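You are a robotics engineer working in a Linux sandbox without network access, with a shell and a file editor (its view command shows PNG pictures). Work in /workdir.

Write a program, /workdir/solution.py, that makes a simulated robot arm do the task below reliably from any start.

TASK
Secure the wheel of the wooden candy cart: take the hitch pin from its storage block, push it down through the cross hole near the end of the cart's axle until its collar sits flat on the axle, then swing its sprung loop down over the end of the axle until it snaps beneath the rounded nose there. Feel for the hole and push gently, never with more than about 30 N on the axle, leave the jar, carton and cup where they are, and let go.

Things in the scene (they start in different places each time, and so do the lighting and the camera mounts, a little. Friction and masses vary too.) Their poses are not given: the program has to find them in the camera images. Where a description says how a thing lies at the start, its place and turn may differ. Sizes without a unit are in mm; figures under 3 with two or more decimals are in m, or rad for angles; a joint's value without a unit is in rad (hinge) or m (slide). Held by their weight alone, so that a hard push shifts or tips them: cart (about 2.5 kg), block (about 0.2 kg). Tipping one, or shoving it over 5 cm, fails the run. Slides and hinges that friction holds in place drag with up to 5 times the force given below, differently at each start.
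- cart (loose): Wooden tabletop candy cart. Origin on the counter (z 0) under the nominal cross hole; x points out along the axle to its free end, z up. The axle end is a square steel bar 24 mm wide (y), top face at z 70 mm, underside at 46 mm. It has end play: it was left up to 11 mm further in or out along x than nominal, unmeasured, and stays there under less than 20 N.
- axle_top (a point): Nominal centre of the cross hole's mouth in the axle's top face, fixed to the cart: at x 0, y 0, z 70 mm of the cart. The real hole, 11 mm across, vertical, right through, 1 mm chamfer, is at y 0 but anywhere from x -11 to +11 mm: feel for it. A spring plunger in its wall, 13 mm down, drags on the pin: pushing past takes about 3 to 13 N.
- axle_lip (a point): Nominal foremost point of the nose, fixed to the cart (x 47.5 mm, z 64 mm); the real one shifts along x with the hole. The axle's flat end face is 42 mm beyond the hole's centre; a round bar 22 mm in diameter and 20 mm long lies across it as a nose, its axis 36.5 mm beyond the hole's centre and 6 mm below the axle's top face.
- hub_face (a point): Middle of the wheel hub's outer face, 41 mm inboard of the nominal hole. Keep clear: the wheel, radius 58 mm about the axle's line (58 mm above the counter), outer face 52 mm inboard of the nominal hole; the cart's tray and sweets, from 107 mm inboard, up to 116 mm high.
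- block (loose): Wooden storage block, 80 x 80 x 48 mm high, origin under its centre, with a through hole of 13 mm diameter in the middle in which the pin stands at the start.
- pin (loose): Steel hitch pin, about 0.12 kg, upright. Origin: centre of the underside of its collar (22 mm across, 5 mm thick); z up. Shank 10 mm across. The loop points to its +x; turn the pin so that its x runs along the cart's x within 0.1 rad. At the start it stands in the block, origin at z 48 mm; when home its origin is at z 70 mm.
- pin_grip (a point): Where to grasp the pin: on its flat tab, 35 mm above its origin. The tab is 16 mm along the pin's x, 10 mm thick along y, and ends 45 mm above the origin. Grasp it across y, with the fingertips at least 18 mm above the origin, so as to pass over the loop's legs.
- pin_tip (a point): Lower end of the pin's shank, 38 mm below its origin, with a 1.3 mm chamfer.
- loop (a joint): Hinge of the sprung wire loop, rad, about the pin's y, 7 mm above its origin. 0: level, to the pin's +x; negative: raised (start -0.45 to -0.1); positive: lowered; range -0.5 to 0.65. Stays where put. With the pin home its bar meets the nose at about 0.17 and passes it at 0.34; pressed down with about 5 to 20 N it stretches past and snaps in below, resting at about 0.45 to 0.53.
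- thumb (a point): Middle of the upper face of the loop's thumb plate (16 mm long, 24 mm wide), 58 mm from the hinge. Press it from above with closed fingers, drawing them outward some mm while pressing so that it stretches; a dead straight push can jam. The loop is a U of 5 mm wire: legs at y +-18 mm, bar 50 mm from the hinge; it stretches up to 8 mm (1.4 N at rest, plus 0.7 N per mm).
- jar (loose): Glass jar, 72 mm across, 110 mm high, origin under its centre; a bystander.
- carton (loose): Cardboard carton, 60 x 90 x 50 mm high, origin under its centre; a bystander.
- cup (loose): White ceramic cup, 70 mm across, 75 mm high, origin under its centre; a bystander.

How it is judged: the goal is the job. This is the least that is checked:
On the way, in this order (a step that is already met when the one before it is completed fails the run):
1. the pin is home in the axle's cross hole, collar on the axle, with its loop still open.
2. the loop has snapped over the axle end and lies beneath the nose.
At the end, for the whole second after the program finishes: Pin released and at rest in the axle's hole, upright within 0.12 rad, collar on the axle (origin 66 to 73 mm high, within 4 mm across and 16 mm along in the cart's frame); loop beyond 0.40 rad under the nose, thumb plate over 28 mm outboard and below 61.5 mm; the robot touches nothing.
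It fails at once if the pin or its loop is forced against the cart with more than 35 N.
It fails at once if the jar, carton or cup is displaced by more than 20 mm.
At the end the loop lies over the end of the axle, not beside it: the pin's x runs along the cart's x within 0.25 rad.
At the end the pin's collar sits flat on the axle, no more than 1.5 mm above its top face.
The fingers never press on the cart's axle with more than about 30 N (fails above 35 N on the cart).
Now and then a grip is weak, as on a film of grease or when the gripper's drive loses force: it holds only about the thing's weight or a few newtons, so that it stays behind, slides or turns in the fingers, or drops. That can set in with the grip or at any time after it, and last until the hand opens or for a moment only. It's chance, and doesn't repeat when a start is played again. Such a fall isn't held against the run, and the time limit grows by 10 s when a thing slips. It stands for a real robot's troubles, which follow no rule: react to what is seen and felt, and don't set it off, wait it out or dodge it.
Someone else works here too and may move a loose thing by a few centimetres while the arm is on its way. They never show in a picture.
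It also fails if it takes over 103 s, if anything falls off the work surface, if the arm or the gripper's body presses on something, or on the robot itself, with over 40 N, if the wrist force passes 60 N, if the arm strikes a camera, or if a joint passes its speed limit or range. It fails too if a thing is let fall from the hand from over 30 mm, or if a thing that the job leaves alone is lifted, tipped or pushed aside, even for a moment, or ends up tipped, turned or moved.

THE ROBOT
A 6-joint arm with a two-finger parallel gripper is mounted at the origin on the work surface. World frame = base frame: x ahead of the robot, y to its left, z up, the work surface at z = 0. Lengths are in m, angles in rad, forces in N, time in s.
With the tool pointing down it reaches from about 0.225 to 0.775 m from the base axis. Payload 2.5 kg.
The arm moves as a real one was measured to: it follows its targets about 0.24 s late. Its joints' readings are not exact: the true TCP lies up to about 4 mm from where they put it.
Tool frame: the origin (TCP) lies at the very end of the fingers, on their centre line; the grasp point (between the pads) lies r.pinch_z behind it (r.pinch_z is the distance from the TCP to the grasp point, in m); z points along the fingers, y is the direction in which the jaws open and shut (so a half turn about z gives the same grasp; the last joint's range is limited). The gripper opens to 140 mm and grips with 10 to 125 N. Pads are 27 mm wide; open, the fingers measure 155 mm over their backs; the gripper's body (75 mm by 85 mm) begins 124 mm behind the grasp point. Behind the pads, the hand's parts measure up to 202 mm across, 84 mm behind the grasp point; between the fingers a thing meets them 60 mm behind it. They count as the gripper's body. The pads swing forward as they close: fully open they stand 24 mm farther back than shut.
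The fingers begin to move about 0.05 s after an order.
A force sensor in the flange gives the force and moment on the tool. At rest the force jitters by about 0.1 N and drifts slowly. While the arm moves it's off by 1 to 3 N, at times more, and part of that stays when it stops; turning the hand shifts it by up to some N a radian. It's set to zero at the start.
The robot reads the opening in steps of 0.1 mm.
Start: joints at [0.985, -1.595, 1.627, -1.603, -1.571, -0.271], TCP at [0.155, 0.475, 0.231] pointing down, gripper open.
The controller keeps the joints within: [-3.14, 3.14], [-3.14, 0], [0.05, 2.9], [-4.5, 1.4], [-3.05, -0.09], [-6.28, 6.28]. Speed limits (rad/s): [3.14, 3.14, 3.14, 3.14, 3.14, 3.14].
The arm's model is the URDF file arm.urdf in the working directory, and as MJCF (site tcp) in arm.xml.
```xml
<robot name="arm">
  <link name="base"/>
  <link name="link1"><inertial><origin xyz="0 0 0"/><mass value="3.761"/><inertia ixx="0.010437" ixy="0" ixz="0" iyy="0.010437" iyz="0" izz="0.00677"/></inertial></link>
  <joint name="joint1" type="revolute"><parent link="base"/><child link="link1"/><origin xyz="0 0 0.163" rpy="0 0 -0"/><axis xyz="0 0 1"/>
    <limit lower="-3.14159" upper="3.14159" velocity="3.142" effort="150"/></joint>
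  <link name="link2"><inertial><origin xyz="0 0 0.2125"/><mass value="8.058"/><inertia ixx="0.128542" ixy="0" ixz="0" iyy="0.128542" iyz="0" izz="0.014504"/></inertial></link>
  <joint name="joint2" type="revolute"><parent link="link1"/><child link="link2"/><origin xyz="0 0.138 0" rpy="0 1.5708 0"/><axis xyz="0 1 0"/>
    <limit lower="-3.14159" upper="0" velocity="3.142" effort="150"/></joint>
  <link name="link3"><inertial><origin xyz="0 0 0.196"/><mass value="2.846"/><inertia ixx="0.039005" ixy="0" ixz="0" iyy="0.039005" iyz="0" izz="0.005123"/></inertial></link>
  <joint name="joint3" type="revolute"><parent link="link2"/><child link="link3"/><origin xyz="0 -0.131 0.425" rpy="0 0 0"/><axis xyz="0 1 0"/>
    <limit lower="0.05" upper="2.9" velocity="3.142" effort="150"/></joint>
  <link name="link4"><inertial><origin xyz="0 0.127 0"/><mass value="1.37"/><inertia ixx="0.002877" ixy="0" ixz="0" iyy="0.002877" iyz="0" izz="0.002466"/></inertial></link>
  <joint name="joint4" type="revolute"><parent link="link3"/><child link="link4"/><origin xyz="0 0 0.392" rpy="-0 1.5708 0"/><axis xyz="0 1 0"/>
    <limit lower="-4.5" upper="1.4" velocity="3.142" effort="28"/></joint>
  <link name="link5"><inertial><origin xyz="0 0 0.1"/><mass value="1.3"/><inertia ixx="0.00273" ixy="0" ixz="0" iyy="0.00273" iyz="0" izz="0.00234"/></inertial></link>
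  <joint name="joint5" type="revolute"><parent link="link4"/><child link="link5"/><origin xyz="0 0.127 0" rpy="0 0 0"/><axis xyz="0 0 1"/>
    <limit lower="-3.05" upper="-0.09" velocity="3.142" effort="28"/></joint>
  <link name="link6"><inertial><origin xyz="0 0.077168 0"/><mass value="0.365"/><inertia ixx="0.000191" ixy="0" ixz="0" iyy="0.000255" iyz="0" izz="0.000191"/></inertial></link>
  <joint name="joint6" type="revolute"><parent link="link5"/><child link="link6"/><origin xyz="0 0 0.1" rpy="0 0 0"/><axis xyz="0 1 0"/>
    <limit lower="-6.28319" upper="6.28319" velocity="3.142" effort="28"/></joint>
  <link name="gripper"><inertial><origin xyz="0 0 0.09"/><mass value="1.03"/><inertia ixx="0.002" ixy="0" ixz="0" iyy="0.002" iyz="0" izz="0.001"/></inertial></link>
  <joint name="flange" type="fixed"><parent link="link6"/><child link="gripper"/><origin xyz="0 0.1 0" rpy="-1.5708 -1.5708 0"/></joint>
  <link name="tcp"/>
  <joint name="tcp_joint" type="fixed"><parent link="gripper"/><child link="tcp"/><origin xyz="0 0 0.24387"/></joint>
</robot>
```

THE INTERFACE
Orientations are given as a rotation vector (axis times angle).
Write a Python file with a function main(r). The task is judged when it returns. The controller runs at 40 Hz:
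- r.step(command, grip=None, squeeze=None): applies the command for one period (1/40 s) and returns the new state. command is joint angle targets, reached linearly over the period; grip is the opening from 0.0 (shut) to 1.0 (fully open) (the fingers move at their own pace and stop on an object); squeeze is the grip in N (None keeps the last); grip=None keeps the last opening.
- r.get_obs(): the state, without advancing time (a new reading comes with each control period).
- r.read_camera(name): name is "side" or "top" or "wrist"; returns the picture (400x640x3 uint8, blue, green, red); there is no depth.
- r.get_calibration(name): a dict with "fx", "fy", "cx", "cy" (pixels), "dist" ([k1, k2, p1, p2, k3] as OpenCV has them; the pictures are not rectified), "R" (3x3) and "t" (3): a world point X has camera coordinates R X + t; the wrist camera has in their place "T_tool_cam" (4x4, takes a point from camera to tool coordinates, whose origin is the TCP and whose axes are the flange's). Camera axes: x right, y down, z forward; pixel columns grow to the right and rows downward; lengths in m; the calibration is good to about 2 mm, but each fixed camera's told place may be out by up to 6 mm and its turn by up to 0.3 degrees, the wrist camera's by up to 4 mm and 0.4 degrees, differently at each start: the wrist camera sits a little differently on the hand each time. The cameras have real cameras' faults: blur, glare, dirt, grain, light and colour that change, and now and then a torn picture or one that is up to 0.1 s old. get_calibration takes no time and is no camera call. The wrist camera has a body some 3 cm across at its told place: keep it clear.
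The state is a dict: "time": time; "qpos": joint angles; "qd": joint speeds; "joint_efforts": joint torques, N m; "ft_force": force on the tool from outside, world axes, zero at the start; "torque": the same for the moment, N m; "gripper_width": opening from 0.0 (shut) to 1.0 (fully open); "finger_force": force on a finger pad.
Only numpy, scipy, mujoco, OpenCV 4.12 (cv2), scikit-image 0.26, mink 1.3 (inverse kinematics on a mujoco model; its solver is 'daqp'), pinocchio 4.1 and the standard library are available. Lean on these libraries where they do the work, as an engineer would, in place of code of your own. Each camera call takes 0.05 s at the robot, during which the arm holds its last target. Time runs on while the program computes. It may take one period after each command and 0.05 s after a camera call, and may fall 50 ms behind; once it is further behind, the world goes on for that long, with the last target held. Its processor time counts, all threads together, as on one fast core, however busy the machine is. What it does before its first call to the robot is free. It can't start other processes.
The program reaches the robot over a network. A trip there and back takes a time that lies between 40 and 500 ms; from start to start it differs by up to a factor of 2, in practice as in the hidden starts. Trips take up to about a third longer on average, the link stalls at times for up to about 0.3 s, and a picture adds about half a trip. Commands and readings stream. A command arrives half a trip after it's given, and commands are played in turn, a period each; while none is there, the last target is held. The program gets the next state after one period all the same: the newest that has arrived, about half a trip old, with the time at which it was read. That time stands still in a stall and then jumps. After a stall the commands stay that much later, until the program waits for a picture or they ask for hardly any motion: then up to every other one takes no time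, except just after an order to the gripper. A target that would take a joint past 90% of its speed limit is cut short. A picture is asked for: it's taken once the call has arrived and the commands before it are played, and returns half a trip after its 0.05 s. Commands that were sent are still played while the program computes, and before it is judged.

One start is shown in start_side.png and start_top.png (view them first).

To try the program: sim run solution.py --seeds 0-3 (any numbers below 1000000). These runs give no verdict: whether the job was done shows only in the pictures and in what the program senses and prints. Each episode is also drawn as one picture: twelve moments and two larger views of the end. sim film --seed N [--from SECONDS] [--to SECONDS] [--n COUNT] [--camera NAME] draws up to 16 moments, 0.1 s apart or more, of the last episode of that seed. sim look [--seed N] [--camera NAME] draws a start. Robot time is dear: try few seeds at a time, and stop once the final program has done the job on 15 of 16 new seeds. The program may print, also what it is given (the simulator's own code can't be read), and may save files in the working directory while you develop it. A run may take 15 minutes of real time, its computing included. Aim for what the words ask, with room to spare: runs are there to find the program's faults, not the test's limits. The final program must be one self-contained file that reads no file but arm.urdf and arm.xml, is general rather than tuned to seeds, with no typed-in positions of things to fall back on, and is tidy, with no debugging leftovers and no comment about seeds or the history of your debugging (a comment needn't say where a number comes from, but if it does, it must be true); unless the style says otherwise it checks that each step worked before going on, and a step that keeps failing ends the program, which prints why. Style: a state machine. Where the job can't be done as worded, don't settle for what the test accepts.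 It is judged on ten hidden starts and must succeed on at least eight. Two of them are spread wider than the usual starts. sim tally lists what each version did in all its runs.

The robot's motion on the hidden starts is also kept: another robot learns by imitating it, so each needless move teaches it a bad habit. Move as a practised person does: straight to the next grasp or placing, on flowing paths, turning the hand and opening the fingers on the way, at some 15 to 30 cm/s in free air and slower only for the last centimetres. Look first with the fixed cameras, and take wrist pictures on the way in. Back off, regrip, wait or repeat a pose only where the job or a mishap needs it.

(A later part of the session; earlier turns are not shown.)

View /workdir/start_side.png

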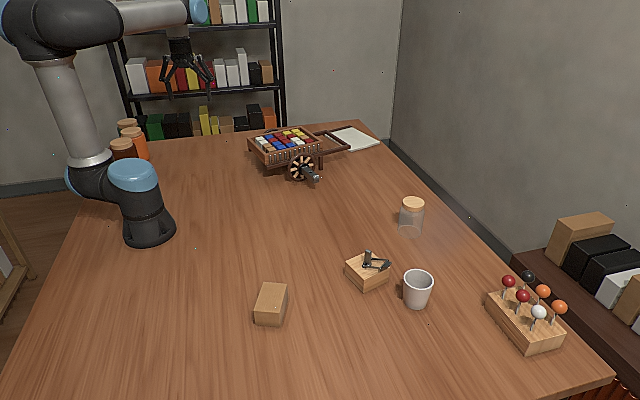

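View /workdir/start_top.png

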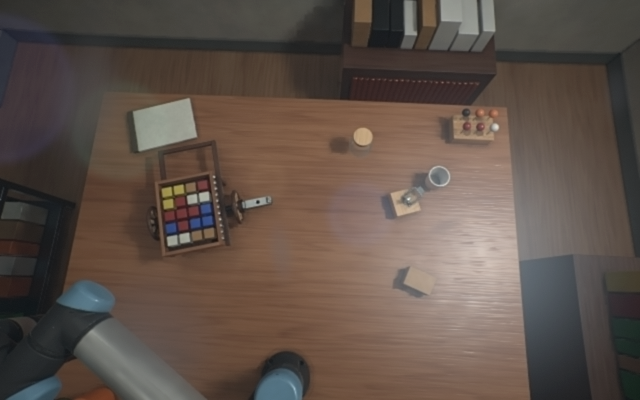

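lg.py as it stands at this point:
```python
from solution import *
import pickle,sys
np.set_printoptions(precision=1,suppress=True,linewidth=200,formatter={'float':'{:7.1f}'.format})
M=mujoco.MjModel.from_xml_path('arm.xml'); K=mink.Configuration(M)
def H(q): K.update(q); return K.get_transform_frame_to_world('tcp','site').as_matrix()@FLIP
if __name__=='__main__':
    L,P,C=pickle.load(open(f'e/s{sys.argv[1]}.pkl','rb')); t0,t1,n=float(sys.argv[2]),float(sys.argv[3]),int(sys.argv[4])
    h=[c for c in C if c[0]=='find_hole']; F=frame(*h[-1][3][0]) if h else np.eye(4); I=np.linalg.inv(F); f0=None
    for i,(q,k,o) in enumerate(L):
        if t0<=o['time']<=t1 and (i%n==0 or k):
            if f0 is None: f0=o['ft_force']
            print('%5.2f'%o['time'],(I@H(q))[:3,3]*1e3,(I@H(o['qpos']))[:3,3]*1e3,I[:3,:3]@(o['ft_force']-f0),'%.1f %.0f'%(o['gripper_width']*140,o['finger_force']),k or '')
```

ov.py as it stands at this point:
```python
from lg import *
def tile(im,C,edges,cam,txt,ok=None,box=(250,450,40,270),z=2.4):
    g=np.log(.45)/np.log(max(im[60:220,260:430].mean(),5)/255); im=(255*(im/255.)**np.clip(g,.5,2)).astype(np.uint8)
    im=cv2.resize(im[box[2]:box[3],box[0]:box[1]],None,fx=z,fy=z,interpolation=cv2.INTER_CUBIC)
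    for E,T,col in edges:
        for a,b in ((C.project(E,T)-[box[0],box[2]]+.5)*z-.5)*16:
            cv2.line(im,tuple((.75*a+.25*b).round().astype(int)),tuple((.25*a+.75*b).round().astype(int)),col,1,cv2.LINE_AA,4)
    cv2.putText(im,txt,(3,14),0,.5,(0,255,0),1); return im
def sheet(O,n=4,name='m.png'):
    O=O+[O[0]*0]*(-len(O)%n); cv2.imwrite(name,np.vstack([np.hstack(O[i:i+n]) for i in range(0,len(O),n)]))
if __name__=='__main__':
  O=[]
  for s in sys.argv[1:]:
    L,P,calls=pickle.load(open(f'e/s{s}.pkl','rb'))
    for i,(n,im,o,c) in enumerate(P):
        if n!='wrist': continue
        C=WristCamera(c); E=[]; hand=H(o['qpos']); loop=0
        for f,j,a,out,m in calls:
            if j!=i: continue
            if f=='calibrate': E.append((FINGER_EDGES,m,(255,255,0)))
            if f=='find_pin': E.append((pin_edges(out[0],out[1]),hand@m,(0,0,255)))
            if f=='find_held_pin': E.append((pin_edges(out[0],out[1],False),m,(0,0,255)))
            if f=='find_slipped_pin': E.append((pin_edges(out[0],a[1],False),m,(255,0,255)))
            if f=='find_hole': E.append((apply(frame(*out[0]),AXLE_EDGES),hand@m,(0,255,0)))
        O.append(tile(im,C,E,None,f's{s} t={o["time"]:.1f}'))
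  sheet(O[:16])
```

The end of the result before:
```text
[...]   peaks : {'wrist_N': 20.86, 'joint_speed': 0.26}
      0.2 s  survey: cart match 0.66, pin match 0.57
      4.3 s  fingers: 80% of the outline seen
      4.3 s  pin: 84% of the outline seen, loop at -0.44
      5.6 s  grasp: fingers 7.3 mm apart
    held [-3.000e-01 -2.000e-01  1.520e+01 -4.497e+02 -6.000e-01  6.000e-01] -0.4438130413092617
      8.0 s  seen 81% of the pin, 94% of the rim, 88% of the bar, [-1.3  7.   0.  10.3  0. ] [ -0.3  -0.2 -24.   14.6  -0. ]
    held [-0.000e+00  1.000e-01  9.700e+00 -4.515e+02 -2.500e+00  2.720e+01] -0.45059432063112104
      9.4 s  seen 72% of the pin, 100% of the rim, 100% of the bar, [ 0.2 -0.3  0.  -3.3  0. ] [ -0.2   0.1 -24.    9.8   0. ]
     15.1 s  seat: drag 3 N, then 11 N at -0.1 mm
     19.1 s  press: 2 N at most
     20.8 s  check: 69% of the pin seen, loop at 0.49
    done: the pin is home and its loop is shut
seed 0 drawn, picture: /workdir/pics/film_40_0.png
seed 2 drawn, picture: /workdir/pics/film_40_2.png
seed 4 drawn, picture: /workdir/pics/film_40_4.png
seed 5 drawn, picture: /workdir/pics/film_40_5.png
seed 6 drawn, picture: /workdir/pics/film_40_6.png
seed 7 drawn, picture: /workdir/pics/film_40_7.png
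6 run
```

```bash
cd /workdir; sed -i 's/box=(250,450,40,270),z=2.4/box=(235,435,50,280),z=2.4/' ov.py; python ov.py 4 5 6 7; python lg.py 7 8 19.3 6 | grep -v None; sim film --seed 5 --from 15 --to 22.5 --n 12 --camera wrist
```

View /workdir/m.png

```text
 8.17 [    6.0   -51.2   118.2] [    6.5   -54.7   119.9] [    0.0     0.0     0.0] 7.3 50 
 8.32 [    3.8   -32.7   108.8] [    6.4   -54.4   119.8] [    0.1    -0.5     0.1] 7.3 50 
 8.47 [    1.1   -10.1    96.4] [    5.9   -49.7   117.6] [   -0.5    -0.7     0.5] 7.3 50 
 8.62 [   -0.0    -0.3    82.8] [    4.4   -35.1   110.4] [   -0.6    -0.3     1.1] 7.3 50 
 8.75 [   -0.1     0.0    74.6] [    2.6   -19.5   101.5] [    0.2     0.2     0.5] 7.3 50 
 8.92 [   -0.1     0.0    74.0] [    0.9    -6.2    88.1] [    0.4     0.5    -0.1] 7.3 50 
 9.06 [   -0.1     0.0    74.0] [    0.2    -2.1    79.4] [   -0.4     0.3    -0.3] 7.3 50 
 9.22 [   -0.1     0.0    74.0] [   -0.0    -0.6    75.5] [    0.0     0.0    -0.0] 7.3 50 
 9.59 [   -0.0    -0.0    71.5] [   -0.1    -0.0    74.0] [   -0.3    -0.2     0.3] 7.3 50 
 9.73 [    0.0    -0.1    66.2] [   -0.1    -0.0    73.8] [   -0.1    -0.3     0.3] 7.3 50 
 9.89 [    0.0    -0.1    65.5] [   -0.0    -0.0    71.5] [   -0.0     0.2     0.6] 7.3 50 
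10.04 [    0.0    -0.1    65.5] [   -0.0    -0.2    67.9] [   -0.4     0.1     0.2] 7.3 50 
10.18 [    0.0    -0.1    64.9] [   -0.0    -0.2    66.3] [   -0.2    -0.0     0.1] 7.3 50 
10.34 [    0.0    -0.1    64.1] [   -0.0    -0.2    65.6] [   -0.2    -0.2     0.3] 7.3 50 
10.47 [    0.0    -0.1    63.5] [    0.0    -0.2    65.1] [   -0.2     0.0     0.3] 7.3 50 
10.64 [    0.0    -0.1    62.8] [    0.0    -0.2    64.3] [   -0.3    -0.0     0.4] 7.3 50 
10.79 [    0.0    -0.1    62.1] [    0.0    -0.2    63.6] [   -0.1     0.0     0.4] 7.3 50 
10.94 [    0.0    -0.1    61.4] [   -0.0    -0.2    62.9] [   -0.1     0.2     0.3] 7.3 50 
11.09 [    0.0    -0.1    60.8] [    0.0    -0.2    62.3] [   -0.2     0.2     0.1] 7.3 50 
11.24 [    0.0    -0.1    60.1] [   -0.0    -0.2    61.6] [   -0.1     0.1     0.4] 7.3 50 
11.37 [    0.0    -0.1    59.4] [    0.0    -0.2    61.1] [   -0.1     0.1     0.2] 7.3 50 
11.37 [    0.0    -0.1    59.2] [    0.0    -0.2    61.1] [   -0.1     0.1     0.2] 7.3 50 
11.68 [    0.0    -0.1    58.7] [    0.0    -0.2    59.9] [    0.4     0.5     0.5] 7.3 50 
11.84 [    0.0    -0.1    57.8] [    0.0    -0.2    59.6] [    0.4     0.5     0.4] 7.3 50 
11.93 [    0.0    -0.1    55.2] [    0.0    -0.2    59.4] [    0.2     0.7     0.4] 7.3 50 
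12.14 [    0.0    -0.1    51.0] [    0.0    -0.2    58.6] [    0.1     0.3     0.3] 7.3 50 
12.28 [    0.0    -0.1    46.8] [    0.0    -0.1    57.6] [    0.2     0.7     0.3] 7.3 50 
12.43 [    0.0    -0.1    42.6] [    0.0    -0.1    55.1] [    0.1    -0.4     0.5] 7.3 50 
12.58 [    0.0    -0.1    38.4] [    0.0    -0.1    51.5] [    0.2    -0.3     2.2] 7.3 50 
12.73 [    0.0    -0.1    34.2] [    0.3     0.0    47.6] [    1.8     0.2     2.4] 7.3 50 
12.89 [    0.0    -0.1    30.0] [    0.4     0.0    43.2] [    1.7     0.5     2.9] 7.3 50 
13.04 [    0.1    -0.1    28.7] [    0.4     0.0    39.1] [    2.2     0.2     2.6] 7.3 50 
13.18 [    0.1    -0.1    28.5] [    0.4     0.0    35.1] [    2.1    -0.1     2.6] 7.3 50 
13.34 [    0.1    -0.1    28.5] [    0.4    -0.0    31.3] [    2.9     0.6     2.1] 7.3 50 
13.48 [    0.2    -0.1    28.3] [    0.4    -0.0    29.6] [    2.4     0.4     1.6] 7.3 50 
13.64 [    0.3    -0.1    27.4] [    0.5    -0.0    28.9] [    2.0     0.4     1.9] 7.3 50 
13.78 [    0.3    -0.1    26.9] [    0.5    -0.0    28.5] [    2.1     0.2     2.4] 7.3 50 
13.94 [    0.3    -0.1    26.4] [    0.5    -0.0    27.8] [    1.8     0.1     2.4] 7.3 50 
14.08 [    0.4    -0.1    25.8] [    0.6    -0.0    27.3] [    1.7     0.2     2.5] 7.3 50 
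14.24 [    0.4    -0.1    25.2] [    0.6    -0.0    26.7] [    1.6    -0.1     2.6] 7.3 50 
14.39 [    0.4    -0.1    24.6] [    0.6    -0.0    26.1] [    1.7    -0.1     2.2] 7.3 50 
14.53 [    0.4    -0.1    24.1] [    0.6    -0.0    25.6] [    1.6    -0.0     2.6] 7.3 50 
14.69 [    0.4    -0.1    23.5] [    0.6    -0.0    25.0] [    1.6    -0.1     2.5] 7.3 50 
14.84 [    0.4    -0.1    23.0] [    0.6    -0.0    24.4] [    1.6     0.2     2.5] 7.3 50 
14.99 [    0.5    -0.1    22.5] [    0.7     0.0    24.0] [    1.2    -2.4     8.3] 7.3 50 
15.08 [    0.5    -0.2    22.4] [    0.7     0.1    23.9] [    0.6    -4.2    14.0] 7.3 51 {'grip': 0.1}
15.14 [    0.5    -0.2    22.8] [    0.7     0.1    23.8] [    0.1    -5.5    16.9] 7.3 51 
15.28 [    0.5    -0.2    23.9] [    0.6     0.1    23.4] [    0.5    -0.0     1.0] 13.2 0 
16.11 [   64.4     0.3    46.5] [   23.0     0.3    47.1] [   -1.2    -0.4     1.5] 14.0 0 {'grip': 0.0}
17.09 [   65.5     0.3     5.4] [   65.7     0.4    12.7] [    0.7     0.5     2.3] -0.0 1 
17.24 [   65.5     0.3     3.0] [   65.7     0.4     8.8] [    0.7     0.3     2.8] -0.0 1 
17.39 [   66.1     0.3     0.6] [   65.7     0.4     6.3] [    0.9    -0.1     2.8] -0.0 1 
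17.52 [   66.8     0.3    -1.8] [   65.7     0.4     4.3] [    0.5     0.0     2.2] -0.0 1 
17.69 [   67.5     0.3    -4.2] [   65.9     0.4     1.6] [   -0.8     0.0     2.8] -0.0 1 
17.83 [   68.1     0.3    -6.6] [   66.5     0.4    -0.6] [   -0.8     0.2     2.2] -0.0 1 
17.99 [   68.7     0.3    -9.0] [   67.2     0.4    -3.2] [   -0.6     0.1     3.3] -0.0 1 
18.14 [   69.3     0.3   -11.4] [   67.8     0.4    -5.6] [   -1.3    -0.2     3.0] -0.0 1 
18.29 [   69.5     0.3   -13.8] [   68.4     0.4    -7.9] [   -0.7    -0.3     3.1] -0.0 1 
18.44 [   69.5     0.3   -16.2] [   69.0     0.4   -10.3] [   -0.6     0.0     3.5] -0.0 1 
18.59 [   69.5     0.3   -18.6] [   69.4     0.4   -12.7] [   -0.5    -0.0     3.1] -0.0 1 
18.73 [   69.5     0.3   -21.0] [   69.5     0.4   -15.0] [   -0.6    -0.1     3.2] -0.0 1 
18.88 [   69.5     0.3   -22.3] [   69.5     0.4   -17.3] [   -0.5     0.1     3.0] -0.0 1 
19.04 [   69.5     0.3   -22.3] [   69.5     0.4   -19.9] [    0.1     0.2     2.4] -0.0 1 
19.14 [   69.5     0.3   -22.3] [   69.5     0.4   -21.0] [    0.2     0.4     2.3] -0.0 1 {'grip': 0.35}
19.19 [   69.5     0.3   -22.1] [   69.5     0.3   -21.4] [   -0.1     0.2     2.1] -0.0 1 
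picture: /workdir/pics/part_0_5.png
```

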